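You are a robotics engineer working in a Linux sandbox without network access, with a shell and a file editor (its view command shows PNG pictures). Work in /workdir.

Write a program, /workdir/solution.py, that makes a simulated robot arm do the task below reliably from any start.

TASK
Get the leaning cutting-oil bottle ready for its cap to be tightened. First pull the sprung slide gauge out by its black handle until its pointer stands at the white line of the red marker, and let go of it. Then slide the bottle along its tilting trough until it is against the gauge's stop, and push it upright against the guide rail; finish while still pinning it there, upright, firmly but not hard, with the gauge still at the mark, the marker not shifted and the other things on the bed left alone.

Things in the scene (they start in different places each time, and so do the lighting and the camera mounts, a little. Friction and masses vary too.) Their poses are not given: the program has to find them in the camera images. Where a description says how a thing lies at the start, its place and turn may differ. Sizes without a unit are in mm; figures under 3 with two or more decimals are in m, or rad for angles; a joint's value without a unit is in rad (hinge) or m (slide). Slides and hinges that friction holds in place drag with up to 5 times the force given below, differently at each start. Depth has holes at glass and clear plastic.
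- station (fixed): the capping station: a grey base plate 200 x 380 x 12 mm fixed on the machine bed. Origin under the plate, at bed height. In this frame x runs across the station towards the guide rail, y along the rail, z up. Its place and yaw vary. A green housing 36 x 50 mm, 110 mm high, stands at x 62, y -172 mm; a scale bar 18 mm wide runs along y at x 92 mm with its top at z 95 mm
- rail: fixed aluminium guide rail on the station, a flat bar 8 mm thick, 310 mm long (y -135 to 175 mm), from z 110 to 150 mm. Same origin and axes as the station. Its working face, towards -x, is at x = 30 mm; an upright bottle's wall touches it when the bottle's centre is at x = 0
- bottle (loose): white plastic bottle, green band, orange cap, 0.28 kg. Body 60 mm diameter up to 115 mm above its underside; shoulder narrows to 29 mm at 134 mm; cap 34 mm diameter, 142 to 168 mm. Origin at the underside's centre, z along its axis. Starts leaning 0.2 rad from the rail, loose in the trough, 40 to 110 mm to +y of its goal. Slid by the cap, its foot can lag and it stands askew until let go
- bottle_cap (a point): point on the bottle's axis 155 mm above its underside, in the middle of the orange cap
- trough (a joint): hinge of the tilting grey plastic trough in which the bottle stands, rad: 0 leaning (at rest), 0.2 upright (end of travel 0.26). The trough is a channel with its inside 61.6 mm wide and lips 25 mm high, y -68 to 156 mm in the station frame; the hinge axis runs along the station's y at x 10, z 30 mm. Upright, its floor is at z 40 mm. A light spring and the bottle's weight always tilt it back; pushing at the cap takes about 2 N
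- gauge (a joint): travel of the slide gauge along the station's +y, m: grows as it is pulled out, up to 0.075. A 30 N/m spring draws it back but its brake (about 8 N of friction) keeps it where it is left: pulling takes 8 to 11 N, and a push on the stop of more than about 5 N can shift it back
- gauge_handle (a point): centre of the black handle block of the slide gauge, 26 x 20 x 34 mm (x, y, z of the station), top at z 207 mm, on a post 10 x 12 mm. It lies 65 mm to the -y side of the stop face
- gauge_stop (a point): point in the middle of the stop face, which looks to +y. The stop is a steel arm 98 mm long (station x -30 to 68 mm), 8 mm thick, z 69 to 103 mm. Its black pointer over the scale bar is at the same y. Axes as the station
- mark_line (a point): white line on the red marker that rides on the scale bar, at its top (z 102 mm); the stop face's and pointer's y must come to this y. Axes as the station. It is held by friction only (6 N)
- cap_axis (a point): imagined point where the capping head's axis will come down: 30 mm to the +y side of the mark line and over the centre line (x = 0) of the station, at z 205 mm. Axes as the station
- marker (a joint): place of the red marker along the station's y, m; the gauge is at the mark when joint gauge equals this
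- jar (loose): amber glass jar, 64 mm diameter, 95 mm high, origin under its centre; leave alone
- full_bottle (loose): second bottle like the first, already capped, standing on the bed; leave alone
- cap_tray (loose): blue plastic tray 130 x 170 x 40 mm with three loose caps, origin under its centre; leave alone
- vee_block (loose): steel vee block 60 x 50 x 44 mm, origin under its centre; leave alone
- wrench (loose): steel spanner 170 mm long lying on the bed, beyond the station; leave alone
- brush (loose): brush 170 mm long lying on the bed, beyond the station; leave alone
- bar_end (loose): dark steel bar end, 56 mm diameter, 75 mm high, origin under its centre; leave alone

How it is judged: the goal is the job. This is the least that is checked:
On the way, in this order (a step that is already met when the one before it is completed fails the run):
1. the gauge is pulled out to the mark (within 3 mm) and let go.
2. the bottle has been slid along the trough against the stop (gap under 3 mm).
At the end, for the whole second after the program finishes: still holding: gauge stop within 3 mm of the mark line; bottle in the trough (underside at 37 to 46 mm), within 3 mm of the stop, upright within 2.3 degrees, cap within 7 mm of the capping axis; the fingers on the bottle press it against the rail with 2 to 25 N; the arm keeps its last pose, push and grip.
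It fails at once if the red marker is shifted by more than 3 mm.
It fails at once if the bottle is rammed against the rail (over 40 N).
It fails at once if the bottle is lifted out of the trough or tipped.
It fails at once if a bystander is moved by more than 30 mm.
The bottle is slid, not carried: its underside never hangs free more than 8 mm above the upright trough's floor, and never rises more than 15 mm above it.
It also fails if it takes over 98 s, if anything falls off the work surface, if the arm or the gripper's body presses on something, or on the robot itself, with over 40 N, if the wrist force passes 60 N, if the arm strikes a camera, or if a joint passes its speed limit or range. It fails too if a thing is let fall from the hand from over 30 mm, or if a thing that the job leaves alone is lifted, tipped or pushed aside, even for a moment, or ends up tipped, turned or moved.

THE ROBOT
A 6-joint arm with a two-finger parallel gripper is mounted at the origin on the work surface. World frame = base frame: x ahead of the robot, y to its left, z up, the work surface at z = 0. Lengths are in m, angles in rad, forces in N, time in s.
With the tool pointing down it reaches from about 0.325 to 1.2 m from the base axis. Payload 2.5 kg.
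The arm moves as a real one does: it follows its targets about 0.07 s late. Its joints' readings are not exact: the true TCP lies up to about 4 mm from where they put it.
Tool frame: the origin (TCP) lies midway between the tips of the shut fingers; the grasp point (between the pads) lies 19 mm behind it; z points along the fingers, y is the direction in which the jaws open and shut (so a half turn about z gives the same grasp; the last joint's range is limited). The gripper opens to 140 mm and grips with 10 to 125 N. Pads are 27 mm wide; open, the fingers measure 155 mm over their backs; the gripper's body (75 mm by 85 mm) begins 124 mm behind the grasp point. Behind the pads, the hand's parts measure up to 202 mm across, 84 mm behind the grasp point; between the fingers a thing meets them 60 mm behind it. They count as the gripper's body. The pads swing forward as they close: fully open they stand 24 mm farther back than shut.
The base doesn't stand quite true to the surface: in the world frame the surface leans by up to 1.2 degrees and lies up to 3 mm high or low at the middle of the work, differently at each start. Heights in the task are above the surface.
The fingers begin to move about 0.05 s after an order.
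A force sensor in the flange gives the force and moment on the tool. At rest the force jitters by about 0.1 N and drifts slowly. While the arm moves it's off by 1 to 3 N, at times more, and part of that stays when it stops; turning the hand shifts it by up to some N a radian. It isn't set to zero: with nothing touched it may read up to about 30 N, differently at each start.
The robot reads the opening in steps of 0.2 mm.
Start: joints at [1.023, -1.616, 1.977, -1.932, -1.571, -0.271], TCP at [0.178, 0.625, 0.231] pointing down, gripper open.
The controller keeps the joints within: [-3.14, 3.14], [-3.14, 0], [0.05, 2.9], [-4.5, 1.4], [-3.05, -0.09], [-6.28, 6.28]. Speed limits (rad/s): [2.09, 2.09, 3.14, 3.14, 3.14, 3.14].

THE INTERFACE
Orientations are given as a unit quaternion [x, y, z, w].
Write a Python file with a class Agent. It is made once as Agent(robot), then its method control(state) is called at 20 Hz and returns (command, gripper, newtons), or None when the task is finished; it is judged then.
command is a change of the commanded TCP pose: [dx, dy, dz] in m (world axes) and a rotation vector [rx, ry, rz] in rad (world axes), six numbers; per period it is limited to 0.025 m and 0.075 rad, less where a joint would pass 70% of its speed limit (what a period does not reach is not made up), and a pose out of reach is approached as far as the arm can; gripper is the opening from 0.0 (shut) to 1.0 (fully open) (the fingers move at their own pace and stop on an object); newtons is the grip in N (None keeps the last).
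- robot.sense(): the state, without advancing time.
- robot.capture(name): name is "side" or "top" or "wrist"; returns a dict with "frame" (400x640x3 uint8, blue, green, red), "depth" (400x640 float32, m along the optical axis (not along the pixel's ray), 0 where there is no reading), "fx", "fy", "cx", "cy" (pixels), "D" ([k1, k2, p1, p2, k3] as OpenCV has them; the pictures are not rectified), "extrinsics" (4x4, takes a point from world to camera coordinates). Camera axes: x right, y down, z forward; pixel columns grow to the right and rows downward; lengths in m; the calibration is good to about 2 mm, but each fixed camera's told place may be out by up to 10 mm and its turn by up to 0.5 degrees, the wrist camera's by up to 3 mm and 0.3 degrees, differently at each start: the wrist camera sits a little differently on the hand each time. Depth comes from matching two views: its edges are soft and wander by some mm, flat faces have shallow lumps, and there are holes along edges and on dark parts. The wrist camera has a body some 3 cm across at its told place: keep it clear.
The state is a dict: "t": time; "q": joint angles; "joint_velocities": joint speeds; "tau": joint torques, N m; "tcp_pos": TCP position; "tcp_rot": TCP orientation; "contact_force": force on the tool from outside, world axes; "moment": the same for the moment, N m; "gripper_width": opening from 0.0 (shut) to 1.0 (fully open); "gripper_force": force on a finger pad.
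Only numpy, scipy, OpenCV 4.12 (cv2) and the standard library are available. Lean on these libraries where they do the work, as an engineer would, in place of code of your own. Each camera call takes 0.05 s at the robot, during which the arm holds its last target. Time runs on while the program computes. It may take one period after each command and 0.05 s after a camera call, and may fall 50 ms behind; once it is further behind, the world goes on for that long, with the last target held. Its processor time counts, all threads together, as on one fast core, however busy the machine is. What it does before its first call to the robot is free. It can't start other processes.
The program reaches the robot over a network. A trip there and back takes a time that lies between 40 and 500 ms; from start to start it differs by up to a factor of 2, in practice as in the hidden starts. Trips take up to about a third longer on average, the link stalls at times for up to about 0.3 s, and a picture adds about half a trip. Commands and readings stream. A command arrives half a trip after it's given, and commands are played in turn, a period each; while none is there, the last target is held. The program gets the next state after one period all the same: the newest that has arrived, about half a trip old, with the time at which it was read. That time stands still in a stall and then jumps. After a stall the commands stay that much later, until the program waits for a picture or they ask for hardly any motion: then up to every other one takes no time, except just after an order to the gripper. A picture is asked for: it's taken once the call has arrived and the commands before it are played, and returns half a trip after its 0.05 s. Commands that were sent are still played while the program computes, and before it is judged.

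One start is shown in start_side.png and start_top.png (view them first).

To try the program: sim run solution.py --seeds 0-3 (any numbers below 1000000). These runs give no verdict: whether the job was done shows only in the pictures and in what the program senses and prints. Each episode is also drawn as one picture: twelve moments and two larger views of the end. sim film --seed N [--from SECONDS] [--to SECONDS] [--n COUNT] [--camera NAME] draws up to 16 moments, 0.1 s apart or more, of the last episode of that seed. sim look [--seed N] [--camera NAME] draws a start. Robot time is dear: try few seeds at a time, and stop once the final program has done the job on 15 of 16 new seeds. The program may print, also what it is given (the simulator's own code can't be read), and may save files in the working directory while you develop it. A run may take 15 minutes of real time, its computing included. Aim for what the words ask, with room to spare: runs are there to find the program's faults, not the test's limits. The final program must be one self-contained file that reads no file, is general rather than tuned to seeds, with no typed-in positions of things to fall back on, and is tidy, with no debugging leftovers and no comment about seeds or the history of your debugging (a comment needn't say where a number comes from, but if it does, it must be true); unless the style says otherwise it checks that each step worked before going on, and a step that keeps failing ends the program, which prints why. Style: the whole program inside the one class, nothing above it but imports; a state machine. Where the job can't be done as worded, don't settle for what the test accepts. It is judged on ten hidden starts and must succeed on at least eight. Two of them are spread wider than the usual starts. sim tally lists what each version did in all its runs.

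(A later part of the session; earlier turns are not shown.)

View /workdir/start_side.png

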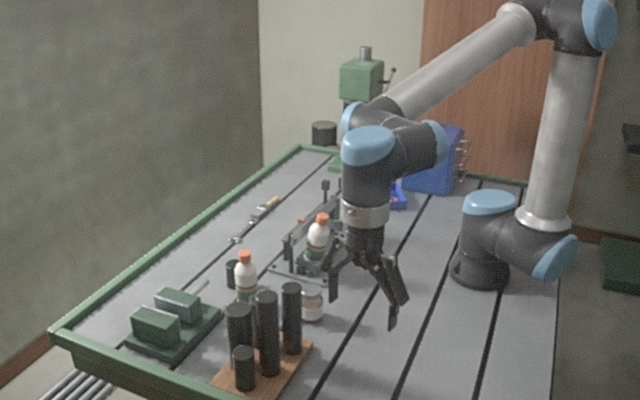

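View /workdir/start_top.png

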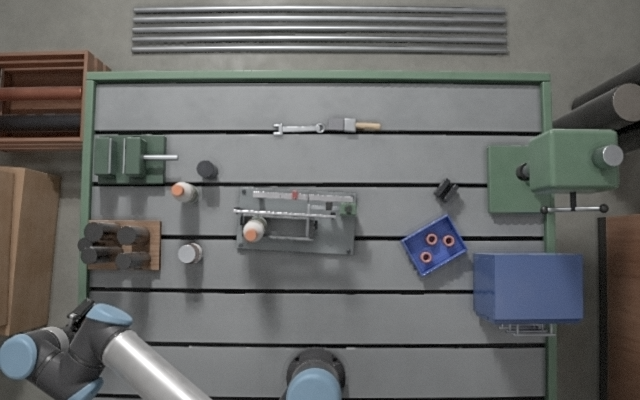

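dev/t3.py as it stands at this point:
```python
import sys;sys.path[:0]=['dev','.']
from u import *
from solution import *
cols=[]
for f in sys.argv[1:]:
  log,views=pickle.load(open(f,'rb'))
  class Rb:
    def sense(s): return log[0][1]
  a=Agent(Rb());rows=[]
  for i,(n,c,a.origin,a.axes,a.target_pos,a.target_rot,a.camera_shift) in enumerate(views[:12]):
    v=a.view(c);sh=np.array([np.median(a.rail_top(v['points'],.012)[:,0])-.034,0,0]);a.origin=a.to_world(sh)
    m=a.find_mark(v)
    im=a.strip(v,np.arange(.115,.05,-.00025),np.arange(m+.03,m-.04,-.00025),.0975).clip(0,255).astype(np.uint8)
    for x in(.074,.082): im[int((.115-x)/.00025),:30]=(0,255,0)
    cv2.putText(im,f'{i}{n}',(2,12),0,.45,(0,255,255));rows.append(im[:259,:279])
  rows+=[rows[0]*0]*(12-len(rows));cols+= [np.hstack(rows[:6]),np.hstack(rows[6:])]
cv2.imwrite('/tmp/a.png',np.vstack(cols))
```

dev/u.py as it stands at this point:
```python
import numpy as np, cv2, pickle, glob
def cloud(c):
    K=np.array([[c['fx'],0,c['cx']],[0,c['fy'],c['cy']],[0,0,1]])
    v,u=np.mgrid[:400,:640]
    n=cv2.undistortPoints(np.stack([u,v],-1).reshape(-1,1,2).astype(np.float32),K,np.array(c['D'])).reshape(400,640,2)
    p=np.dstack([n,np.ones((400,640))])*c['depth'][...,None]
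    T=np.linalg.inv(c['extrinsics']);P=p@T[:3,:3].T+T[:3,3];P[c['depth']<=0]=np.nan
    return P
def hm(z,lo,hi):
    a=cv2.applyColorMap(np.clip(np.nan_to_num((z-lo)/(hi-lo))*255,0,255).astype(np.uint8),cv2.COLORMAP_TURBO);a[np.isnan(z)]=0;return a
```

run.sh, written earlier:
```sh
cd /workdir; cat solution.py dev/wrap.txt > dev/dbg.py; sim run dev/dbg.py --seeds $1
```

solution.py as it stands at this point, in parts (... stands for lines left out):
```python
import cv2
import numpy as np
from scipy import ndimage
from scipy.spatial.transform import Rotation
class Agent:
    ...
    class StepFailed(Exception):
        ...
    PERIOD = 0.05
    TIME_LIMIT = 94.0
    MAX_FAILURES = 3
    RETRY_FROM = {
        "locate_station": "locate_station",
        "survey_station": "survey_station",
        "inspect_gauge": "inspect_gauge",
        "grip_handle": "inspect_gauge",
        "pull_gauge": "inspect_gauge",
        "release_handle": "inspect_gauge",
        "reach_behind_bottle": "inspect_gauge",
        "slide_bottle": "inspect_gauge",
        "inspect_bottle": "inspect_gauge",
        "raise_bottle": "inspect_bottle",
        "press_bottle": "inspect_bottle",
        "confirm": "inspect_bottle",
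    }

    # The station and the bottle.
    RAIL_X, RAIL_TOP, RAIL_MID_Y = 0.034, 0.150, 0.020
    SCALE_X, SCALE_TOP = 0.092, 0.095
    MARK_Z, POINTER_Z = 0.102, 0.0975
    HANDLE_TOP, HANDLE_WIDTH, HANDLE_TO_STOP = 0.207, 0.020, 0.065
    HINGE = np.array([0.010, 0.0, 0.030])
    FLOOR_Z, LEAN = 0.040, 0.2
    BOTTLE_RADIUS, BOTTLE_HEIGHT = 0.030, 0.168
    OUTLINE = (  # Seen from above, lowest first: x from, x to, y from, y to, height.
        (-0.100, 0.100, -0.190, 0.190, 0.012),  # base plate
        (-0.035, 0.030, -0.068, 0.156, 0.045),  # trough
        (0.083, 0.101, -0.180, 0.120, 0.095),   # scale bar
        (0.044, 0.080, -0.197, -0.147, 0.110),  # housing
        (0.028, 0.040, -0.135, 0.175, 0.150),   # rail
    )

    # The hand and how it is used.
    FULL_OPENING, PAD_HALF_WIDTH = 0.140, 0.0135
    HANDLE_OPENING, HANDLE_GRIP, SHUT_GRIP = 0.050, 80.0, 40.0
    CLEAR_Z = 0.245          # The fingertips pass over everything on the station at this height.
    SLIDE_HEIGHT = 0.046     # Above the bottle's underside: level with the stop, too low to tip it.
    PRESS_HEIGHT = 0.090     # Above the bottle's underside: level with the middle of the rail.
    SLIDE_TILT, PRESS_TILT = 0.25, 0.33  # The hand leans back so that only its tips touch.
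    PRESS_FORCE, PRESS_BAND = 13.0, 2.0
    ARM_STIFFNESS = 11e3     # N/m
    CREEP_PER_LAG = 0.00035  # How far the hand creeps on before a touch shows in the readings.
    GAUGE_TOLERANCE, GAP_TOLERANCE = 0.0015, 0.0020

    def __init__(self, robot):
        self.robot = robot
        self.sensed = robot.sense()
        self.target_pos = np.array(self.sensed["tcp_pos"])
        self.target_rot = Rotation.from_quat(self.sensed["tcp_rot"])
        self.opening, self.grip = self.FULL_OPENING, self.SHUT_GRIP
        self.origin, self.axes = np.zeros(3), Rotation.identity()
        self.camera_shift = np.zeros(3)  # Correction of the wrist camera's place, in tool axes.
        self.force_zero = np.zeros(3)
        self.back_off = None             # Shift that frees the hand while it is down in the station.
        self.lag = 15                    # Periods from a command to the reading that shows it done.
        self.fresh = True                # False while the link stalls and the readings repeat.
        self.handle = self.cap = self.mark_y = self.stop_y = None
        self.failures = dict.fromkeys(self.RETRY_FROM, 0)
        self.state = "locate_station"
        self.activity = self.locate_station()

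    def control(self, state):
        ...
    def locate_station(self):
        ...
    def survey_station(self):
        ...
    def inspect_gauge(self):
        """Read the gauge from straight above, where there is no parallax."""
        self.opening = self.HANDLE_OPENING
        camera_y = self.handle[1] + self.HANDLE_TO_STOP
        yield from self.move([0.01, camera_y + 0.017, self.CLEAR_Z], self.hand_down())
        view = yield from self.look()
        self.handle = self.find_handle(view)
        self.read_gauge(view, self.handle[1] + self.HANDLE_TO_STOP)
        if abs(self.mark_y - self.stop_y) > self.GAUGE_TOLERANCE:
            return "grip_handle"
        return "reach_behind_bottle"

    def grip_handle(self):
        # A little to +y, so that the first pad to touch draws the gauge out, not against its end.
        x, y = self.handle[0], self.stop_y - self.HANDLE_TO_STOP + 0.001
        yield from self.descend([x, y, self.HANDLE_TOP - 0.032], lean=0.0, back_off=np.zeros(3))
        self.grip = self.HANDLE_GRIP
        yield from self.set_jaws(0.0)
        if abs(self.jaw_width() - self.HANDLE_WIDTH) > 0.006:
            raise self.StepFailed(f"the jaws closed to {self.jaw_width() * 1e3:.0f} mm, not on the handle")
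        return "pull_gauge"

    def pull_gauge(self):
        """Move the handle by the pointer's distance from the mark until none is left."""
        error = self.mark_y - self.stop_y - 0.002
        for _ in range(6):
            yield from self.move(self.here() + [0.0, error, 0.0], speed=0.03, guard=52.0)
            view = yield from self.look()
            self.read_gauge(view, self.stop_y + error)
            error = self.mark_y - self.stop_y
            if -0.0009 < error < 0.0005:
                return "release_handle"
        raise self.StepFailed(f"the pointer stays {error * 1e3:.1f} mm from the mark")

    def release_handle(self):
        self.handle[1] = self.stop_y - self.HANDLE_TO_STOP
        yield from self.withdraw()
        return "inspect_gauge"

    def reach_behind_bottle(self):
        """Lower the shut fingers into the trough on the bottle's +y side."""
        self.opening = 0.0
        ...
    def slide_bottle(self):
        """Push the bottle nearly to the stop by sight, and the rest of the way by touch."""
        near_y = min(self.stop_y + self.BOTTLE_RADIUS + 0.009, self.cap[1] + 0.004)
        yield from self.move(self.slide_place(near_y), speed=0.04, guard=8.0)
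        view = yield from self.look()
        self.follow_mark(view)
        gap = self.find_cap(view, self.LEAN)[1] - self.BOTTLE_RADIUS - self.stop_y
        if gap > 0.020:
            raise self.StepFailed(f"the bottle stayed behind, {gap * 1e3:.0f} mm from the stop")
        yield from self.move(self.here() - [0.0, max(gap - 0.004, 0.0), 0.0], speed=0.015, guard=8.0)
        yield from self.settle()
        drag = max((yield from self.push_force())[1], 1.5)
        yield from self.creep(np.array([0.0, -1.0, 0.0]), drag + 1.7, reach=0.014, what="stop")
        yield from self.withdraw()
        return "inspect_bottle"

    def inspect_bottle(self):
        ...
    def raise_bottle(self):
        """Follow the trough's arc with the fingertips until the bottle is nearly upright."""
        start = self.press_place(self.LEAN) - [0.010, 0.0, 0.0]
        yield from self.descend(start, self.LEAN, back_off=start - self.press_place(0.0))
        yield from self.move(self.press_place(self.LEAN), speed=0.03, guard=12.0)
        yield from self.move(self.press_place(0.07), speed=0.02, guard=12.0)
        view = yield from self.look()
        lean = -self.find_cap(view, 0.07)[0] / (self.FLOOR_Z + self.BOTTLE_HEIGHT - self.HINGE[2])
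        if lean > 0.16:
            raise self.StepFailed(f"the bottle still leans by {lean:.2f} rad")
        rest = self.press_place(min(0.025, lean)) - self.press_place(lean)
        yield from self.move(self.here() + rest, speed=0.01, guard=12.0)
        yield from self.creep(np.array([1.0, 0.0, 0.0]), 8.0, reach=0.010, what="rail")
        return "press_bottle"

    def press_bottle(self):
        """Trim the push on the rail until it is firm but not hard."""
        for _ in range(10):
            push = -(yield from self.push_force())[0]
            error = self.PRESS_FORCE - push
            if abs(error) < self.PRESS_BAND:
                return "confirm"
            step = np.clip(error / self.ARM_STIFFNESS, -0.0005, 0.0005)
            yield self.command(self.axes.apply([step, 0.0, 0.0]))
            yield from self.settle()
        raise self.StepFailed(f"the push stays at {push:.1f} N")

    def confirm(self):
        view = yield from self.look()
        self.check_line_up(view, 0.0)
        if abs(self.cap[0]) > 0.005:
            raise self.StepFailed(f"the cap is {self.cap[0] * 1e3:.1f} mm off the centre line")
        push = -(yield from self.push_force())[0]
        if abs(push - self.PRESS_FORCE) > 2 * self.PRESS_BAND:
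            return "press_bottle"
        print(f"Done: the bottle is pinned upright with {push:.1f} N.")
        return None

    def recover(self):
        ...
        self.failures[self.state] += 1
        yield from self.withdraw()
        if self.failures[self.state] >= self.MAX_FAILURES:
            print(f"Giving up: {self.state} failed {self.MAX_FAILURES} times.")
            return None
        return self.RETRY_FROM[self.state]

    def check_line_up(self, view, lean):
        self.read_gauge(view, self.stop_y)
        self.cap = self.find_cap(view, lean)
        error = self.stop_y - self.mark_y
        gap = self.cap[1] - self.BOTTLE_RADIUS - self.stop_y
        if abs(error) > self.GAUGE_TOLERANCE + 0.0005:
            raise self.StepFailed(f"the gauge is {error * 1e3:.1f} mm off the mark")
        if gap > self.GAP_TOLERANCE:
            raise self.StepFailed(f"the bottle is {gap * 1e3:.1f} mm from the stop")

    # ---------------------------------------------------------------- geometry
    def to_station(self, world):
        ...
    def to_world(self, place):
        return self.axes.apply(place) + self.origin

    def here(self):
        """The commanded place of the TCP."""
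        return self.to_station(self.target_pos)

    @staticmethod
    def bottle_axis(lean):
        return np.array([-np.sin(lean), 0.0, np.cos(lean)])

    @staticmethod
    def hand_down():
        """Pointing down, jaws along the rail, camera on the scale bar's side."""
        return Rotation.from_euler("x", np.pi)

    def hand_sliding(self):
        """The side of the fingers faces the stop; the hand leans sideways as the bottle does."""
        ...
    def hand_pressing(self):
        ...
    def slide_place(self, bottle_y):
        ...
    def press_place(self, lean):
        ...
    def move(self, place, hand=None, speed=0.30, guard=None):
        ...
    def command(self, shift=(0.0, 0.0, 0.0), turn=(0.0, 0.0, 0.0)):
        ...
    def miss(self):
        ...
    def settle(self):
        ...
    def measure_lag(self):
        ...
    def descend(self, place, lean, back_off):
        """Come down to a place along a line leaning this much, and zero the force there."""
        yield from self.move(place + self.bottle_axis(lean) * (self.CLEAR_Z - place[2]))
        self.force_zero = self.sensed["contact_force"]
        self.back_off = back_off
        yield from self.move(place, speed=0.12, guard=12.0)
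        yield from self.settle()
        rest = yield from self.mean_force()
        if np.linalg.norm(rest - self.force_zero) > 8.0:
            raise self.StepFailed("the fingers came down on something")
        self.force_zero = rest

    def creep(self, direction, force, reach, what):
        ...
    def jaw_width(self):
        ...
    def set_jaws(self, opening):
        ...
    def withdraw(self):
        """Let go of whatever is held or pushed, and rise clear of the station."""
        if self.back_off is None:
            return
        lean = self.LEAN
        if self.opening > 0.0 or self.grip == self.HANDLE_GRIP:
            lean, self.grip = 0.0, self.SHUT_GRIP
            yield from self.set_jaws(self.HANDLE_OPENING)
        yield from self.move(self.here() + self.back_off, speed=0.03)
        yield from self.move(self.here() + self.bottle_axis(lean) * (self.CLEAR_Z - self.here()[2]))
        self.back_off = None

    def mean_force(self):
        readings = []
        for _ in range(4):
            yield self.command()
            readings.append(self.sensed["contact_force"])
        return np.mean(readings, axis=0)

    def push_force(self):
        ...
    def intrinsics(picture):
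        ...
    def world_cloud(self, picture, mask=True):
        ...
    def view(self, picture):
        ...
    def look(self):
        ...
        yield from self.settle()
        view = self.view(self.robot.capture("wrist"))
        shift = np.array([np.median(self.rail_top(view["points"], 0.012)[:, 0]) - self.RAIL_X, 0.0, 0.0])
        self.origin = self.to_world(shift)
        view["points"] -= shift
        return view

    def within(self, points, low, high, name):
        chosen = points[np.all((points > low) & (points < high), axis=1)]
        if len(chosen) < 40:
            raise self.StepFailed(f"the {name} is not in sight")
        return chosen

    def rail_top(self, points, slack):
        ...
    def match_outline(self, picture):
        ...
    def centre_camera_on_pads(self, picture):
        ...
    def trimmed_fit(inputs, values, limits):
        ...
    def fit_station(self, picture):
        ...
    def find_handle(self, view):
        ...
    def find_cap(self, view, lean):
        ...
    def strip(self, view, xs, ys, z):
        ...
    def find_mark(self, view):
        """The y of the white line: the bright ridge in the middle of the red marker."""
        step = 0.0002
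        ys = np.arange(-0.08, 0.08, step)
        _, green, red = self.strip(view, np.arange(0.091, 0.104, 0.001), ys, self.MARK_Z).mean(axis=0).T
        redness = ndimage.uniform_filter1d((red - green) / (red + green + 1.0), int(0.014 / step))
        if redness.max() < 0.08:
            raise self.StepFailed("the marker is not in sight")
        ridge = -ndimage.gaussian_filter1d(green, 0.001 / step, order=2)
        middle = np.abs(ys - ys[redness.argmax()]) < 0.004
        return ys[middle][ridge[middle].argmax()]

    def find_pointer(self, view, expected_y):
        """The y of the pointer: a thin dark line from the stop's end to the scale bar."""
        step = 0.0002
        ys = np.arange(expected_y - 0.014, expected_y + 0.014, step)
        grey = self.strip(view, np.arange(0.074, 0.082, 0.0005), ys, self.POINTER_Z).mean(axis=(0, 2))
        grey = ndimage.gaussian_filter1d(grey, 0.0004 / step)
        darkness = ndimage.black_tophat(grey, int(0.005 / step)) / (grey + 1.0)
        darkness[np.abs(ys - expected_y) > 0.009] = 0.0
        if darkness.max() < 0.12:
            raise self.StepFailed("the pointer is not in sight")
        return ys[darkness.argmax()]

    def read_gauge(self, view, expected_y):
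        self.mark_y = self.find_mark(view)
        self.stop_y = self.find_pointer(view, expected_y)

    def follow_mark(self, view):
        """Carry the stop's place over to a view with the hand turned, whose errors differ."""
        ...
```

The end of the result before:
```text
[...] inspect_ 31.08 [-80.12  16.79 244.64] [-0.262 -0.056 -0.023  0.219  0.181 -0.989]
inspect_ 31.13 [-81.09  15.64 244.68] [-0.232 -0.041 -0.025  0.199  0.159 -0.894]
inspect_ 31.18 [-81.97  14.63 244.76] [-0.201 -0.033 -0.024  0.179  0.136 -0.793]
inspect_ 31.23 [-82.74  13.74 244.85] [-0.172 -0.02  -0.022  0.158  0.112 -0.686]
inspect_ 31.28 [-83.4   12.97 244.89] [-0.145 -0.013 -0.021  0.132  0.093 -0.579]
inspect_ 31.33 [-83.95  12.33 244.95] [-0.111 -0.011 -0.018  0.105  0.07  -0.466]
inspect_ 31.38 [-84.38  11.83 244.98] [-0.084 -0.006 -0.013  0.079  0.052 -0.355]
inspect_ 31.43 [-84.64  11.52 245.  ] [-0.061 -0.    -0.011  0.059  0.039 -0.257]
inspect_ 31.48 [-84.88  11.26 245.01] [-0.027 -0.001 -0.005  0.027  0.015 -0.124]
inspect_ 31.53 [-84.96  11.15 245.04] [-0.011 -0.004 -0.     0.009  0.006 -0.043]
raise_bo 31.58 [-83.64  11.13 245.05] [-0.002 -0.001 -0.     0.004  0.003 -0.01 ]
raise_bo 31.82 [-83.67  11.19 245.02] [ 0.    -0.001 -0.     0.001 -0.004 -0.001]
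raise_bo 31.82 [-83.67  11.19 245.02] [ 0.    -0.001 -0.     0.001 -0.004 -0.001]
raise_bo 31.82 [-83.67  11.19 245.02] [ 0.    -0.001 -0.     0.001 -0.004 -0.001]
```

```bash
cd /workdir; python3 - <<'E'
s=open('solution.py').read()
def rep(a,b):
    global s
    assert s.count(a)==1,(s.count(a),a); s=s.replace(a,b)
def sect(a,b,new):
    global s
    i=s.index(a);j=s.index(b,i);s=s[:i]+new+s[j:]
sect('    def find_pointer','    def read_gauge','''    def find_stop(self, view, expected_y):
        """The y of the stop face: roughly from the stop's top, finely from its pointer.

        The pointer is a thin dark line between the stop's end and the scale bar. In deep
        shadow it may not show, and then the rough value stands.
        """
        top = self.within(view["points"], [0.044, expected_y - 0.020, self.STOP_TOP - 0.007],
                          [0.068, expected_y + 0.012, self.STOP_TOP + 0.005], "stop", at_least=15)
        rough_y = np.median(top[:, 1]) + self.STOP_THICKNESS / 2
        step, width = 0.0002, 0.0009
        ys = rough_y + np.arange(-0.010, 0.010, step)
        grey = self.strip(view, np.arange(0.072, 0.082, 0.0005), ys, self.POINTER_Z).mean(axis=(0, 2))
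        valley = ndimage.gaussian_filter1d(np.log1p(grey), width / step, order=2, truncate=6) * (width / step) ** 2
        valley[np.abs(ys - rough_y) > 0.003] = 0.0
        return ys[valley.argmax()] if valley.max() > 0.025 else rough_y

''')
rep('self.find_pointer(view','self.find_stop(view')
rep('def within(self, points, low, high, name):','def within(self, points, low, high, name, at_least=40):')
rep('len(chosen) < 40','len(chosen) < at_least')
rep('''    HANDLE_TOP, HANDLE_W''','''    STOP_TOP, STOP_THICKNESS = 0.103, 0.008
    HANDLE_TOP, HANDLE_W''')
rep('RAIL_X, RAIL_TOP, RAIL_MID_Y = 0.034, 0.150, 0.020\n    SCALE_X, SCALE_TOP = 0.092, 0.095\n','RAIL_X, RAIL_TOP = 0.034, 0.150  # The middle of its top edge.\n')
rep('''        yield from self.settle()
        view = self.view(self.robot.capture("wrist"))
''','''        yield from self.settle()
        for _ in range(4):  # The last of the motion would blur the picture.
            yield self.command()
        view = self.view(self.robot.capture("wrist"))
''')
rep('0.050, 80.0, 40.0','0.050, 80.0, 25.0')
rep('13.0, 2.0','14.0, 2.0')
rep('reach=0.014','reach=0.016')
rep('''        yield from self.creep(np.array([1.0, 0.0, 0.0]), 8.0, reach=0.010, what="rail")
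''','''        yield from self.creep(self.PRESS_WAY, 8.0, reach=0.012, what="rail")
''')
rep('''            yield self.command(self.axes.apply([step, 0.0, 0.0]))''','''            yield self.command(self.axes.apply(self.PRESS_WAY * step))''')
rep('''    PRESS_FORCE, PRESS_BAND''','''    PRESS_WAY = np.array([0.96, 0.0, 0.28])  # The bottle's wall rises as the trough tilts up.
    PRESS_FORCE, PRESS_BAND''')
open('solution.py','w').write(s)
E
bash dev/run.sh 1-4
```

```text
seed 1: ran (46.78 s, 0.17 s of it while the program computed)
  peaks (forces smoothed over 0.04 s; joint_speed as a share of its limit): {'wrist_N': 14.77, 'joint_speed': 0.47}
  printed:
    [0.0] locate_station
    [3.4] survey_station
       lag 5 st [ 0.57   0.071 -0.001] [-0.001  0.018 -0.131] cam [0.  1.2 0. ]
    [5.1] inspect_gauge
       mark -23.6 stop -57.0 (exp -55.5)
    [6.6] grip_handle
    [9.8] pull_gauge
       mark -22.8 stop -25.7 (exp -25.6)
       mark -22.8 stop -23.2 (exp -22.8)
    [12.8] release_handle
    [14.0] inspect_gauge
       mark -23.4 stop -23.8 (exp -22.0)
    [15.3] reach_behind_bottle
       cap [-34.2  91.  201.5] tcp [-44.2 136.2 245. ]
    [21.2] slide_bottle
       cap [-34.8  19.5 201.7] tcp [-8.1 59.5 78.6]
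       26.7 F [ 0.9  1.3 -0. ] [-8.1 51.4 78.6] lag [0.1  0.07 0.09]
       29.4 F [ 1.1  5.3 -0.4] [-8.1 48.5 78.6] lag [0.13 0.38 0.11]
    [31.0] inspect_bottle
       mark -23.2 stop -23.2 (exp -22.6)
       cap [-34.5   6.9 200.4] tcp [-84.1   7.4 245. ]
    [33.5] raise_bottle
       cap [-17.3   6.9 205. ] tcp [-49.1   6.9 122.6]
       43.8 F [-11.4   0.1   5. ] [-37.4   6.9 127.3] lag [-0.54  0.07 -0.4 ]
    [43.8] press_bottle
       44.0 F [-11.2  -0.2   4.9] [-37.4   6.9 127.3] lag [-0.53  0.07 -0.4 ]
       44.5 F [-13.4  -0.    5.8] [-37.2   6.9 127.3] lag [-0.67  0.08 -0.52]
    [44.5] confirm
       mark -23.4 stop -23.7 (exp -23.2)
       cap [  0.    7.  206.8] tcp [-37.6   6.9 127.3]
       45.4 F [-13.2   0.1   5.8] [-37.6   6.9 127.3] lag [-0.67  0.08 -0.52]
    Done: the bottle is pinned upright with 13.2 N.
seed 2: ran (50.61 s, 0.16 s of it while the program computed)
  peaks (forces smoothed over 0.04 s; joint_speed as a share of its limit): {'wrist_N': 14.97, 'joint_speed': 0.5}
  printed:
    [0.0] locate_station
    [3.7] survey_station
       lag 5 st [ 0.538 -0.043 -0.001] [ 0.011 -0.005  0.22 ] cam [ 0.  -1.4  0. ]
    [5.5] inspect_gauge
       mark 10.4 stop -34.2 (exp -32.1)
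    [6.8] grip_handle
    [10.0] pull_gauge
       mark 11.0 stop 7.0 (exp 8.4)
       mark 11.0 stop 10.8 (exp 11.0)
    [13.7] release_handle
    [14.9] inspect_gauge
       mark 10.6 stop 10.5 (exp 12.6)
    [16.1] reach_behind_bottle
       cap [-33.7  97.  200.4] tcp [-43.6 170.5 245. ]
    [22.4] slide_bottle
       cap [-34.7  55.6 200.4] tcp [-8.6 95.4 77.6]
       26.1 F [0.4 1.  0.2] [-8.6 92.9 77.6] lag [0.06 0.04 0.03]
       33.0 F [0.1 5.1 0.3] [-8.6 84.2 77.6] lag [ 0.08  0.31 -0.06]
    [34.6] inspect_bottle
       mark 10.4 stop 10.8 (exp 19.1)
       cap [-34.1  41.9 199.4] tcp [-83.6  49.1 245. ]
    [37.3] raise_bottle
       cap [-18.7  42.2 203.3] tcp [-49.6  41.9 122.6]
       48.1 F [-12.7  -0.3   6.7] [-36.9  41.9 127.8] lag [-0.44 -0.11 -0.23]
    [48.1] press_bottle
       48.3 F [-12.7  -0.1   6.7] [-36.9  41.9 127.8] lag [-0.43 -0.11 -0.23]
    [48.3] confirm
       mark 11.2 stop 11.3 (exp 10.8)
       cap [  0.6  41.9 205.6] tcp [-37.1  41.9 127.8]
       49.2 F [-12.8  -0.3   6.7] [-37.1  41.9 127.8] lag [-0.44 -0.1  -0.24]
    Done: the bottle is pinned upright with 12.8 N.
seed 3: ran (48.08 s, 0.17 s of it while the program computed)
  peaks (forces smoothed over 0.04 s; joint_speed as a share of its limit): {'wrist_N': 12.23, 'joint_speed': 0.49}
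  printed:
    [0.0] locate_station
    [4.1] survey_station
       lag 6 st [ 0.602 -0.12  -0.003] [ 0.008 -0.018 -0.059] cam [ 0. -1.  0.]
    [5.9] inspect_gauge
       mark 4.6 stop -49.3 (exp -47.7)
    [7.3] grip_handle
    [10.7] pull_gauge
       mark 5.4 stop 2.3 (exp 2.6)
       mark 5.4 stop 5.2 (exp 5.4)
    [15.0] release_handle
    [16.4] inspect_gauge
       mark 4.0 stop 4.4 (exp 6.2)
    [17.8] reach_behind_bottle
       cap [-34.7  84.5 202.1] tcp [-43.2 164.4 245. ]
    [24.1] slide_bottle
       cap [-34.8  44.8 203.3] tcp [-8.  85.7 79.3]
       28.4 F [ 0.8  0.  -0. ] [-8.  78.8 79.3] lag [0.14 0.06 0.1 ]
       30.5 F [1.2 5.1 1.5] [-8.  76.9 79.3] lag [0.19 0.35 0.08]
    [32.1] inspect_bottle
       mark 4.0 stop 4.8 (exp 3.8)
       cap [-34.3  35.4 201.3] tcp [-85.3  33.8 245. ]
    [34.6] raise_bottle
       cap [-16.5  35.8 206.7] tcp [-49.4  35.4 122.6]
       45.4 F [-12.2  -0.4   4.6] [-38.5  35.4 126.9] lag [-0.46 -0.   -0.33]
    [45.4] press_bottle
       45.6 F [-12.6  -0.4   4.7] [-38.5  35.4 126.9] lag [-0.47  0.01 -0.35]
    [45.6] confirm
       mark 4.2 stop 4.6 (exp 4.8)
       cap [  0.3  35.6 208.3] tcp [-38.9  35.4 126.9]
       46.6 F [-12.2  -0.4   4.4] [-38.9  35.4 126.9] lag [-0.48  0.02 -0.35]
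    Done: the bottle is pinned upright with 12.2 N.
seed 4: ran (46.21 s, 0.17 s of it while the program computed)
  peaks (forces smoothed over 0.04 s; joint_speed as a share of its limit): {'wrist_N': 15.28, 'joint_speed': 0.48}
  printed:
    [0.0] locate_station
    [3.4] survey_station
       lag 5 st [ 0.569  0.068 -0.002] [-0.004  0.013 -0.23 ] cam [ 0.  -0.9  0. ]
    [5.3] inspect_gauge
       mark -5.4 stop -60.7 (exp -58.9)
    [6.8] grip_handle
    [10.1] pull_gauge
       mark -4.6 stop -8.0 (exp -7.4)
       mark -4.6 stop -4.6 (exp -4.6)
    [14.4] release_handle
    [15.7] inspect_gauge
       mark -5.4 stop -5.2 (exp -3.6)
    [17.1] reach_behind_bottle
       cap [-34.4  82.8 202.7] tcp [-43.7 154.8 245. ]
    [23.2] slide_bottle
       cap [-34.6  32.7 203.4] tcp [-7.9 75.1 79.9]
       27.6 F [0.5 1.8 0.7] [-7.9 69.2 79.9] lag [0.1  0.09 0.1 ]
       29.5 F [ 0.1  6.3 -0.4] [-7.9 67.2 79.9] lag [0.17 0.49 0.16]
    [31.1] inspect_bottle
       mark -5.8 stop -5.3 (exp -7.2)
       cap [-34.6  25.7 201.9] tcp [-85.9  22.8 245. ]
    [33.6] raise_bottle
       cap [-14.3  26.1 207.1] tcp [-49.1  25.7 122.6]
       43.6 F [-13.4  -0.8   7.5] [-39.6  25.7 126.3] lag [-0.64  0.07 -0.44]
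    [43.6] press_bottle
       43.9 F [-13.5  -0.7   7.6] [-39.6  25.7 126.3] lag [-0.63  0.07 -0.44]
    [43.9] confirm
       mark -6.0 stop -5.8 (exp -5.3)
       cap [  0.3  25.9 208.5] tcp [-40.   25.7 126.3]
       44.8 F [-13.4  -0.5   7.5] [-40.   25.7 126.3] lag [-0.64  0.08 -0.44]
    Done: the bottle is pinned upright with 13.4 N.
seed 1 drawn, picture: /workdir/pics/film_10_1.png
seed 2 drawn, picture: /workdir/pics/film_10_2.png
seed 3 drawn, picture: /workdir/pics/film_10_3.png
seed 4 drawn, picture: /workdir/pics/film_10_4.png
4 run
```

```bash
cd /workdir; F=$(ls data/r_*|tail -4); python3 dev/t3.py $(echo $F|cut -d' ' -f2,4); python3 -c "
import sys;sys.path.insert(0,'dev')
from u import *
ims=[]
for f in sorted(glob.glob('data/r_*'))[-4:]:
  log,views=pickle.load(open(f,'rb'))
  ims.append([v[1]['frame'] for v in views if v[0]=='slide_bottle'][0])
cv2.imwrite('/tmp/b.png',np.vstack([np.hstack(ims[:2]),np.hstack(ims[2:])]))"
```

View /tmp/a.png

View /tmp/b.png

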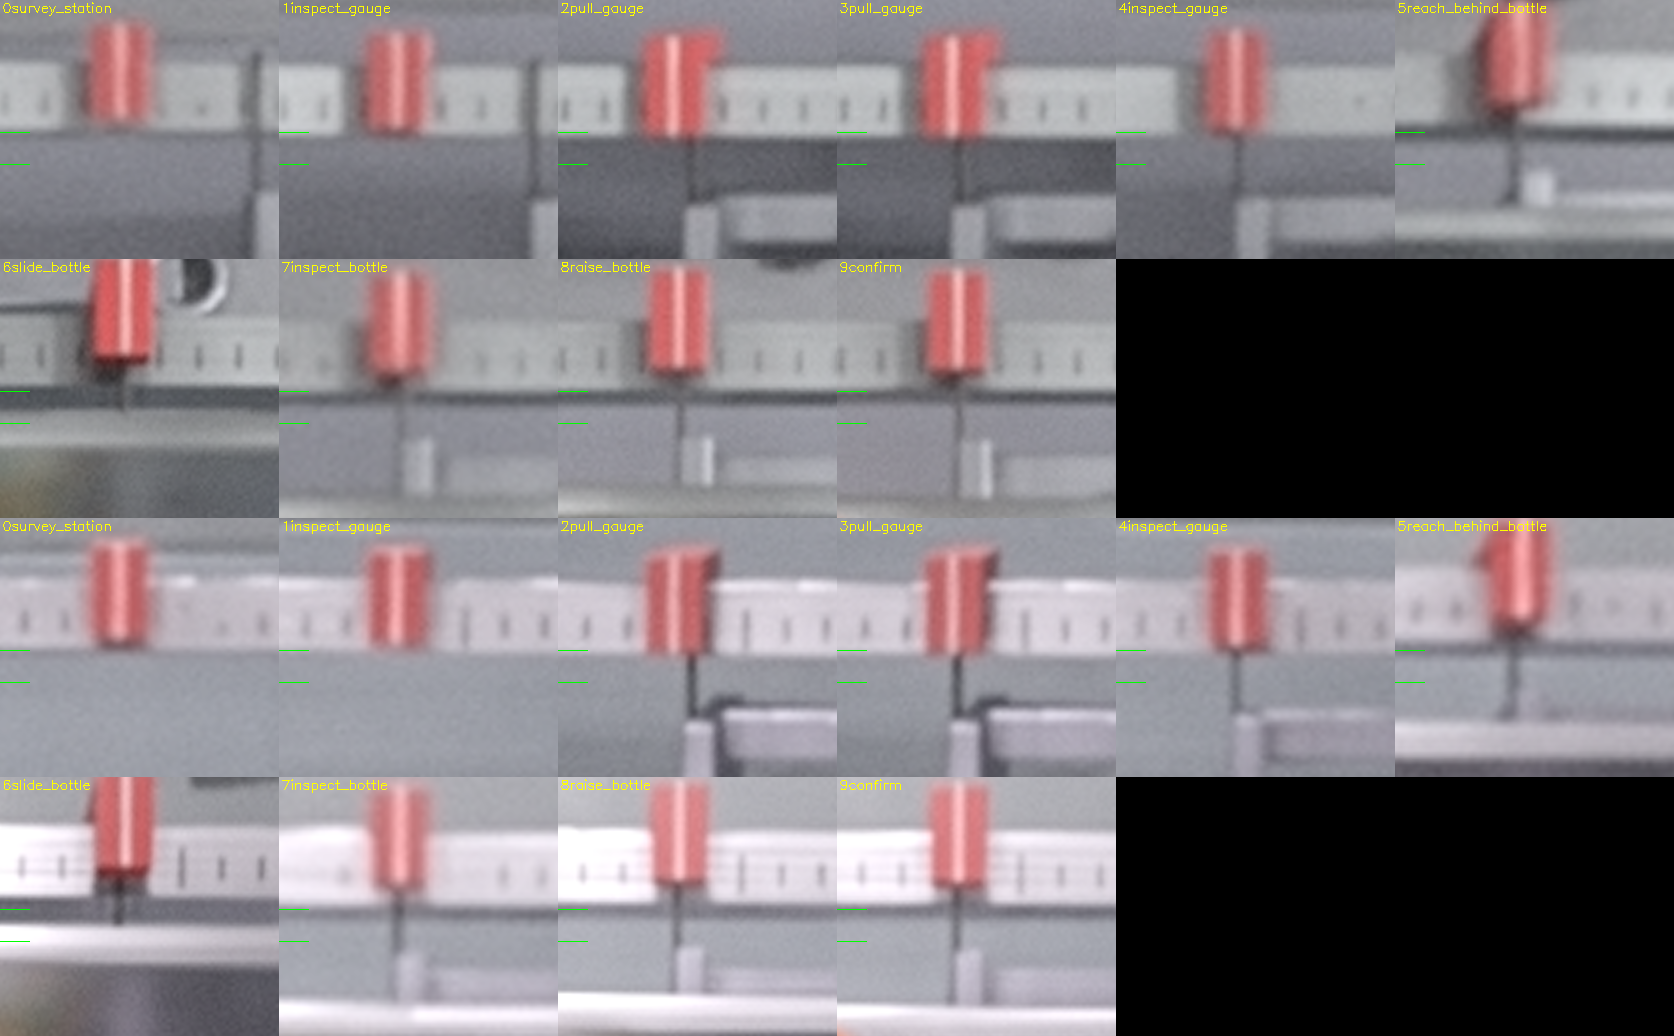

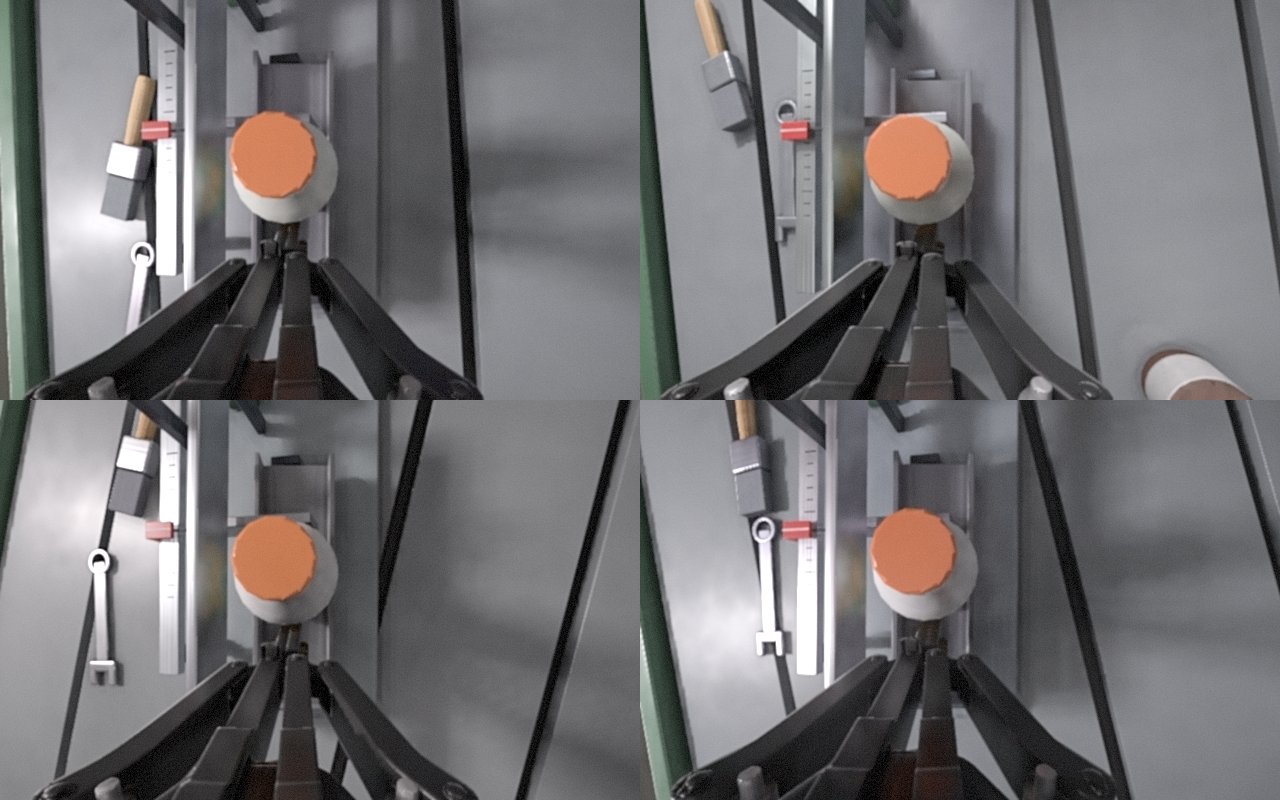

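```bash
cd /workdir; cat > dev/t5.py <<'E'
import sys;sys.path[:0]=['dev','.']
from u import *
from solution import *
np.set_printoptions(suppress=True,linewidth=200)
for f in sorted(glob.glob('data/r_*')):
  log,views=pickle.load(open(f,'rb'))
  class Rb:
    def sense(s): return log[0][1]
  a=Agent(Rb());out=[];new=[]
  for i,(n,c,a.origin,a.axes,a.target_pos,a.target_rot,a.camera_shift) in enumerate(views[:10]):
    v=a.view(c);sh=np.array([np.median(a.rail_top(v['points'],.012)[:,0])-.034,0,0]);a.origin=a.to_world(sh)
    m=a.find_mark(v);out.append(m*1e3)
    step=.0002;ys=np.arange(-.08,.08,step)
    _,g,r=a.strip(v,np.arange(.091,.104,.001),ys,.102).mean(0).T
    red=ndimage.uniform_filter1d(r-g,70)
    ridge=-ndimage.gaussian_filter1d(g,5,order=2,truncate=6)
    k=np.abs(ys-ys[red.argmax()])<.0035
    new.append((ys[red.argmax()]*1e3,ys[k][ridge[k].argmax()]*1e3,red.max(),ridge[k].max()*25))
    if abs(out[-1]-out[0])>4:
        k=np.abs(ys-m)<.018;print(np.c_[ys*1e3,g,r][k][::5].round(0).T)
  print(f);print(np.c_[out,new].T.round(1))
E
python3 dev/t5.py
```

```text
data/r_17992215799.pkl
[[-20.6 -20.6 -20.2 -20.2 -20.2 -18.6 -18.8 -20.6 -18.8 -18.8]
 [-20.2 -20.4 -20.6 -20.6 -20.2 -17.8 -18.2 -20.4 -17.8 -18.2]
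 [-20.6 -20.6 -20.2 -20.2 -20.2 -18.6 -18.8 -20.6 -18.8 -18.8]
 [ 81.9  82.3  83.8  82.7  82.2  78.5  83.5  82.2  77.3  82.2]
 [ 16.1  18.2  22.5  22.3  18.5  12.9  26.3  15.8  13.7  25.9]]
data/r_17992217290.pkl
[[-20.6 -20.6 -20.2 -20.2 -20.2 -18.8 -18.8 -19.8 -20.  -20.2]
 [-20.2 -20.4 -20.6 -20.6 -20.2 -17.8 -18.2 -19.8 -19.8 -20. ]
 [-20.6 -20.6 -20.2 -20.2 -20.2 -18.8 -18.8 -19.8 -20.  -20.2]
 [ 82.4  82.6  83.8  82.7  81.9  78.1  84.1  86.9  79.1  82.4]
 [ 16.3  19.5  22.3  22.7  16.1  13.9  27.5   0.3  22.3  23. ]]
data/r_17992217607.pkl
[[-23.4 -23.6 -22.8 -22.8 -22.8 -23.2 -22.  -22.2 -21.6 -23.4]
 [-23.2 -23.4 -23.2 -23.4 -23.4 -23.2 -20.8 -21.6 -22.8 -23.2]
 [-23.4 -23.6 -22.8 -22.8 -22.8 -23.2 -22.  -22.2 -21.6 -23.4]
 [ 76.4  75.   91.   89.   89.7  79.2  76.1  97.4  91.1  77.2]
 [ 14.5  16.   23.3  22.9  22.7  11.9   8.6  28.4  -0.   13. ]]
data/r_17992218795.pkl
[[ 4.   4.6  5.4  5.4  4.   3.2  3.4  4.   4.4  4.2]
 [ 4.2  4.4  4.8  4.8  4.2  4.2  4.   4.6  4.4  4.4]
 [ 4.   4.6  5.4  5.4  4.   3.2  3.4  4.   4.4  4.2]
 [81.5 82.6 82.1 81.9 82.4 77.8 78.1 69.1 74.4 75.8]
 [17.8 17.9 23.6 23.8 17.7 14.7 26.6 13.4 21.6 23.4]]
data/r_17992218818.pkl
[[-23.4 -23.6 -22.8 -22.8 -23.4 -22.2 -22.2 -23.2 -23.4 -23.4]
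 [-23.  -23.4 -23.2 -23.4 -23.2 -20.8 -21.6 -23.  -23.  -23. ]
 [-23.4 -23.6 -22.8 -22.8 -23.4 -22.2 -22.2 -23.2 -23.4 -23.4]
 [ 76.6  75.7  91.   89.5  73.8  74.6  98.1  77.4  89.4  86. ]
 [ 14.3  16.2  23.2  23.4  16.1  10.1  28.8  15.1  24.7  26. ]]
[[  1.   2.   3.   4.   5.   6.   7.   8.   9.  10.  11.  12.  13.  14.  15.  16.  17.  18.  19.  20.  21.  22.  23.  24.  25.  26.  27.  28.  29.  30.  31.  32.  33.  34.  35.  36.]
 [188. 190. 193. 197. 197. 196. 197. 181. 179. 180. 181. 188. 194. 186. 178. 176. 175. 177. 171. 135.  98. 124. 179. 228. 237. 237. 236. 236. 234. 234. 233. 232. 232. 231. 231. 231.]
 [189. 192. 196. 201. 205. 211. 221. 221. 224. 226. 224. 226. 229. 223. 220. 223. 226. 228. 221. 179. 132. 147. 193. 235. 241. 240. 239. 238. 237. 237. 235. 235. 235. 234. 233. 233.]]
data/r_17992218828.pkl
[[10.4 10.4 11.  11.  10.6 13.4 19.2 10.4 11.2 11.2]
 [10.4 10.4 10.6 10.6 10.8 15.  14.8 11.  11.6 11.6]
 [10.4 10.4 11.  11.  10.6 13.4 18.2 10.4 11.2 11.2]
 [77.4 77.4 76.7 76.2 75.4 58.2 43.1 62.7 68.9 69.5]
 [21.2 22.8 25.3 26.1 19.9  9.4  7.7 14.4 20.7 22.7]]
data/r_17992218831.pkl
[[-5.8 -5.4 -4.6 -4.6 -5.4 -7.2 -7.4 -5.8 -6.  -6. ]
 [-5.6 -5.6 -5.2 -5.2 -5.6 -6.2 -7.  -5.4 -5.8 -6. ]
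 [-5.8 -5.4 -4.6 -4.6 -5.4 -7.2 -7.4 -5.8 -6.  -6. ]
 [81.1 79.  78.2 76.9 76.1 84.9 82.9 70.7 73.7 78.2]
 [16.5 19.1 21.3 20.8 16.3 13.8 29.8 15.1 21.5 21.9]]
```

```bash
cd /workdir; python3 - <<'E'
s=open('solution.py').read()
def rep(a,b):
    global s
    assert s.count(a)==1,(s.count(a),a); s=s.replace(a,b)
def sect(a,b,new):
    global s
    i=s.index(a);j=s.index(b,i);s=s[:i]+new+s[j:]
sect('        redness = ndimage.uniform','    def find_stop','''        redness = ndimage.uniform_filter1d(red - green, int(0.014 / step))
        if redness.max() < 15.0:
            raise self.StepFailed("the marker is not in sight")
        middle_y = ys[redness.argmax()]
        peak = ndimage.white_tophat(ndimage.gaussian_filter1d(green, 0.0006 / step), int(0.006 / step))
        peak[np.abs(ys - middle_y) > 0.004] = 0.0
        return ys[peak.argmax()] if peak.max() > 5.0 else middle_y

''')
rep('the bright ridge in the middle of the red marker.','the bright peak in the red marker, or else the marker\'s middle.')
rep('max(gap - 0.004, 0.0), 0.0], speed=0.015, guard=8.0','max(gap - 0.0055, 0.0), 0.0], speed=0.015, guard=9.0')
rep('speed=0.04, guard=8.0','speed=0.04, guard=9.0')
rep('BOTTLE_RADIUS + 0.009','BOTTLE_RADIUS + 0.010')
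rep('gap > 0.020','gap > 0.024')
rep('[0.96, 0.0, 0.28]','[0.92, 0.0, 0.39]')
rep('14.0, 2.0','14.0, 1.5')
rep('2 * self.PRESS_BAND','3 * self.PRESS_BAND')
rep('''        self.back_off = None             # Shift that frees the hand while it is down in the station.
''','''        self.way_out = None              # While down in the station: how to back off, how to rise.
''')
rep('''        self.back_off = back_off
''','''        self.way_out = back_off, lean
''')
sect('        if self.back_off is None','    def mean_force','''        if self.way_out is None:
            return
        (back_off, lean), self.way_out = self.way_out, None
        if self.grip == self.HANDLE_GRIP:
            self.grip = self.SHUT_GRIP
            yield from self.set_jaws(self.HANDLE_OPENING)
        yield from self.move(self.here() + back_off, speed=0.03)
        yield from self.move(self.overhead(self.here(), lean))

''')
rep('self.move(place + self.bottle_axis(lean) * (self.CLEAR_Z - place[2]))','self.move(self.overhead(place, lean))')
rep('''    @staticmethod
    def hand_down''','''    def overhead(self, place, lean):
        """The point at the clear height above a place, along a line leaning this much."""
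        return place + self.bottle_axis(lean) * (self.CLEAR_Z - place[2]) / np.cos(lean)

    @staticmethod
    def hand_down''')
rep('''        self.check_line_up(view, 0.0)
''','''        error, gap = self.check_line_up(view, 0.0)
''')
rep('''        print(f"Done: the bottle is pinned upright with {push:.1f} N.")
''','''        print(f"Done: pinned with {push:.1f} N; gauge {error * 1e3:+.1f} mm from the mark, "
              f"gap to the stop {gap * 1e3:+.1f} mm, cap {self.cap[0] * 1e3:+.1f} mm from the centre line.")
''')
rep('''    def check_line_up(self, view, lean):
''','''    def check_line_up(self, view, lean):
        """The gauge's distance from the mark and the bottle's from the stop; fails if too large."""
''')
rep('''mm from the stop")

    # -----''','''mm from the stop")
        return error, gap

    # -----''')
rep('''    def confirm(self):
''','''    def confirm(self):
        """Check the whole result, and finish with the bottle still pinned."""
''')
rep('''    def grip_handle(self):
''','''    def grip_handle(self):
        """Take the handle with the jaws along the slide."""
''')
rep('''    def release_handle(self):
''','''    def release_handle(self):
        """Let go; the inspection that follows shows whether the gauge stayed."""
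''')
rep('''        error = self.mark_y - self.stop_y - 0.002
''','''        error = self.mark_y - self.stop_y - 0.002  # Stop short, to come at the mark from one side.
''')
rep('''        camera_y = self.handle[1] + self.HANDLE_TO_STOP
        yield from self.move([0.01, camera_y + 0.017, self.CLEAR_Z], self.hand_down())
''','''        hand_y = self.handle[1] + self.HANDLE_TO_STOP + self.CAMERA_ASIDE
        yield from self.move([0.01, hand_y, self.CLEAR_Z], self.hand_down())
''')
rep('''    CLEAR_Z = 0.245 ''','''    CAMERA_ASIDE = 0.017     # The wrist camera sits this far along the tool's y.
    CLEAR_Z = 0.245 ''')
rep('''GAUGE_TOLERANCE, GAP_TOLERANCE = 0.0015, 0.0020''','''GAUGE_SET_TOLERANCE, GAUGE_KEPT_TOLERANCE, GAP_TOLERANCE = 0.0012, 0.0020, 0.0023''')
rep('> self.GAUGE_TOLERANCE:','> self.GAUGE_SET_TOLERANCE:')
rep('self.GAUGE_TOLERANCE + 0.0005','self.GAUGE_KEPT_TOLERANCE')
open('solution.py','w').write(s)
E
python3 dev/t5.py | grep -A1 pkl | grep -v '^--'; bash dev/run.sh 5-6
```

```text
data/r_17992215799.pkl
[[-20.6 -20.4 -20.2 -20.2 -20.2 -18.6 -18.8 -20.6 -18.8 -18.8]
data/r_17992217290.pkl
[[-20.6 -20.4 -20.2 -20.2 -20.2 -18.8 -18.8 -19.8 -20.  -20.2]
data/r_17992217607.pkl
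[[-23.2 -23.6 -22.8 -22.8 -22.8 -23.2 -22.  -22.2 -22.8 -23.4]
data/r_17992218795.pkl
[[ 4.2  4.6  5.4  5.4  4.   3.2  3.4  4.2  4.4  4.2]
data/r_17992218818.pkl
[[-23.4 -23.6 -22.8 -22.8 -23.4 -22.2 -22.2 -23.2 -23.4 -23.4]
data/r_17992218828.pkl
[[10.4 10.4 11.2 11.  10.6 13.4 13.4 10.4 11.2 11.2]
data/r_17992218831.pkl
[[-5.8 -5.4 -4.6 -4.6 -5.4 -7.2 -7.4 -5.8 -6.  -6. ]
seed 5: ran (47.95 s, 0.15 s of it while the program computed)
  peaks (forces smoothed over 0.04 s; joint_speed as a share of its limit): {'wrist_N': 14.18, 'joint_speed': 0.54}
  printed:
    [0.0] locate_station
    [4.0] survey_station
       lag 5 st [ 0.543 -0.135 -0.003] [ 0.017 -0.001  0.242] cam [ 0.  -1.7  0. ]
    [5.8] inspect_gauge
       mark -8.0 stop -39.2 (exp -37.1)
    [7.2] grip_handle
    [10.4] pull_gauge
       mark -7.8 stop -11.3 (exp -10.0)
       mark -7.8 stop -8.1 (exp -7.8)
    [13.3] release_handle
    [14.6] inspect_gauge
       mark -8.0 stop -7.9 (exp -5.6)
    [15.9] reach_behind_bottle
       cap [-32.8 110.3 200.9] tcp [-38.8 152.1 245. ]
    [21.9] slide_bottle
       cap [-34.6  29.5 200.6] tcp [-7.7 73.2 78.1]
       27.1 F [0.7 2.2 0.8] [-7.7 69.7 78.1] lag [0.12 0.05 0.05]
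       30.6 F [-0.   6.3  3.1] [-7.7 65.5 78.1] lag [ 0.16  0.33 -0.05]
    [32.2] inspect_bottle
       mark -8.0 stop -7.3 (exp -9.5)
       cap [-34.1  22.9 200.6] tcp [-87.8  20.5 245. ]
    [34.9] raise_bottle
       cap [-12.9  23.6 205. ] tcp [-50.   22.9 122.6]
       44.9 F [-11.8  -0.5   2.6] [-40.8  22.9 126.6] lag [-0.58 -0.07 -0.35]
    [44.9] press_bottle
       45.1 F [-11.8  -0.6   2.6] [-40.8  22.9 126.6] lag [-0.58 -0.06 -0.34]
       45.7 F [-13.8  -0.4   2.9] [-40.6  22.9 126.7] lag [-0.67 -0.07 -0.4 ]
    [45.7] confirm
       mark -7.6 stop -7.0 (exp -7.3)
       cap [  0.7  23.4 206.6] tcp [-40.8  22.9 126.7]
       46.6 F [-13.8  -0.5   2.9] [-40.8  22.9 126.7] lag [-0.67 -0.07 -0.4 ]
    Done: pinned with 13.8 N; gauge +0.6 mm from the mark, gap to the stop +0.4 mm, cap +0.7 mm from the centre line.
seed 6: ran (48.99 s, 0.12 s of it while the program computed)
  peaks (forces smoothed over 0.04 s; joint_speed as a share of its limit): {'wrist_N': 14.75, 'joint_speed': 0.5}
  printed:
    [0.0] locate_station
    [3.3] survey_station
       lag 5 st [0.496 0.049 0.003] [ 0.004  0.016 -0.16 ] cam [ 0.  -1.8  0. ]
    [5.3] inspect_gauge
       mark 13.8 stop -43.6 (exp -41.7)
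    [6.7] grip_handle
    [9.9] pull_gauge
       mark 14.6 stop 11.3 (exp 11.8)
       mark 14.6 stop 14.6 (exp 14.6)
    [14.3] release_handle
    [15.6] inspect_gauge
       mark 13.6 stop 14.0 (exp 16.0)
    [16.9] reach_behind_bottle
       cap [-34.1 114.4 202.3] tcp [-43.5 174.  245. ]
    [23.2] slide_bottle
       cap [-34.9  56.6 202.9] tcp [-7.7 97.1 79.4]
       28.1 F [ 0.9  1.5 -0.3] [-7.7 89.8 79.4] lag [0.2  0.14 0.18]
       31.2 F [ 1.2  5.2 -0.2] [-7.7 86.2 79.4] lag [0.22 0.42 0.18]
    [32.9] inspect_bottle
       mark 13.4 stop 13.7 (exp 13.8)
       cap [-34.5  45.3 201.3] tcp [-85.   43.8 245. ]
    [35.5] raise_bottle
       cap [-16.3  45.1 206.1] tcp [-48.8  45.3 122.6]
       46.4 F [-14.1  -0.    5.5] [-37.2  45.3 127.8] lag [-0.78  0.08 -0.71]
    [46.4] press_bottle
       46.6 F [-14.1   0.1   5.6] [-37.2  45.3 127.8] lag [-0.78  0.08 -0.69]
    [46.6] confirm
       mark 13.2 stop 13.5 (exp 13.7)
       cap [  0.9  44.9 208.2] tcp [-37.6  45.3 127.8]
       47.6 F [-14.1   0.2   5.5] [-37.6  45.3 127.8] lag [-0.77  0.08 -0.69]
    Done: pinned with 14.1 N; gauge +0.3 mm from the mark, gap to the stop +1.4 mm, cap +0.9 mm from the centre line.
seed 5 drawn, picture: /workdir/pics/film_12_5.png
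seed 6 drawn, picture: /workdir/pics/film_12_6.png
2 run
```

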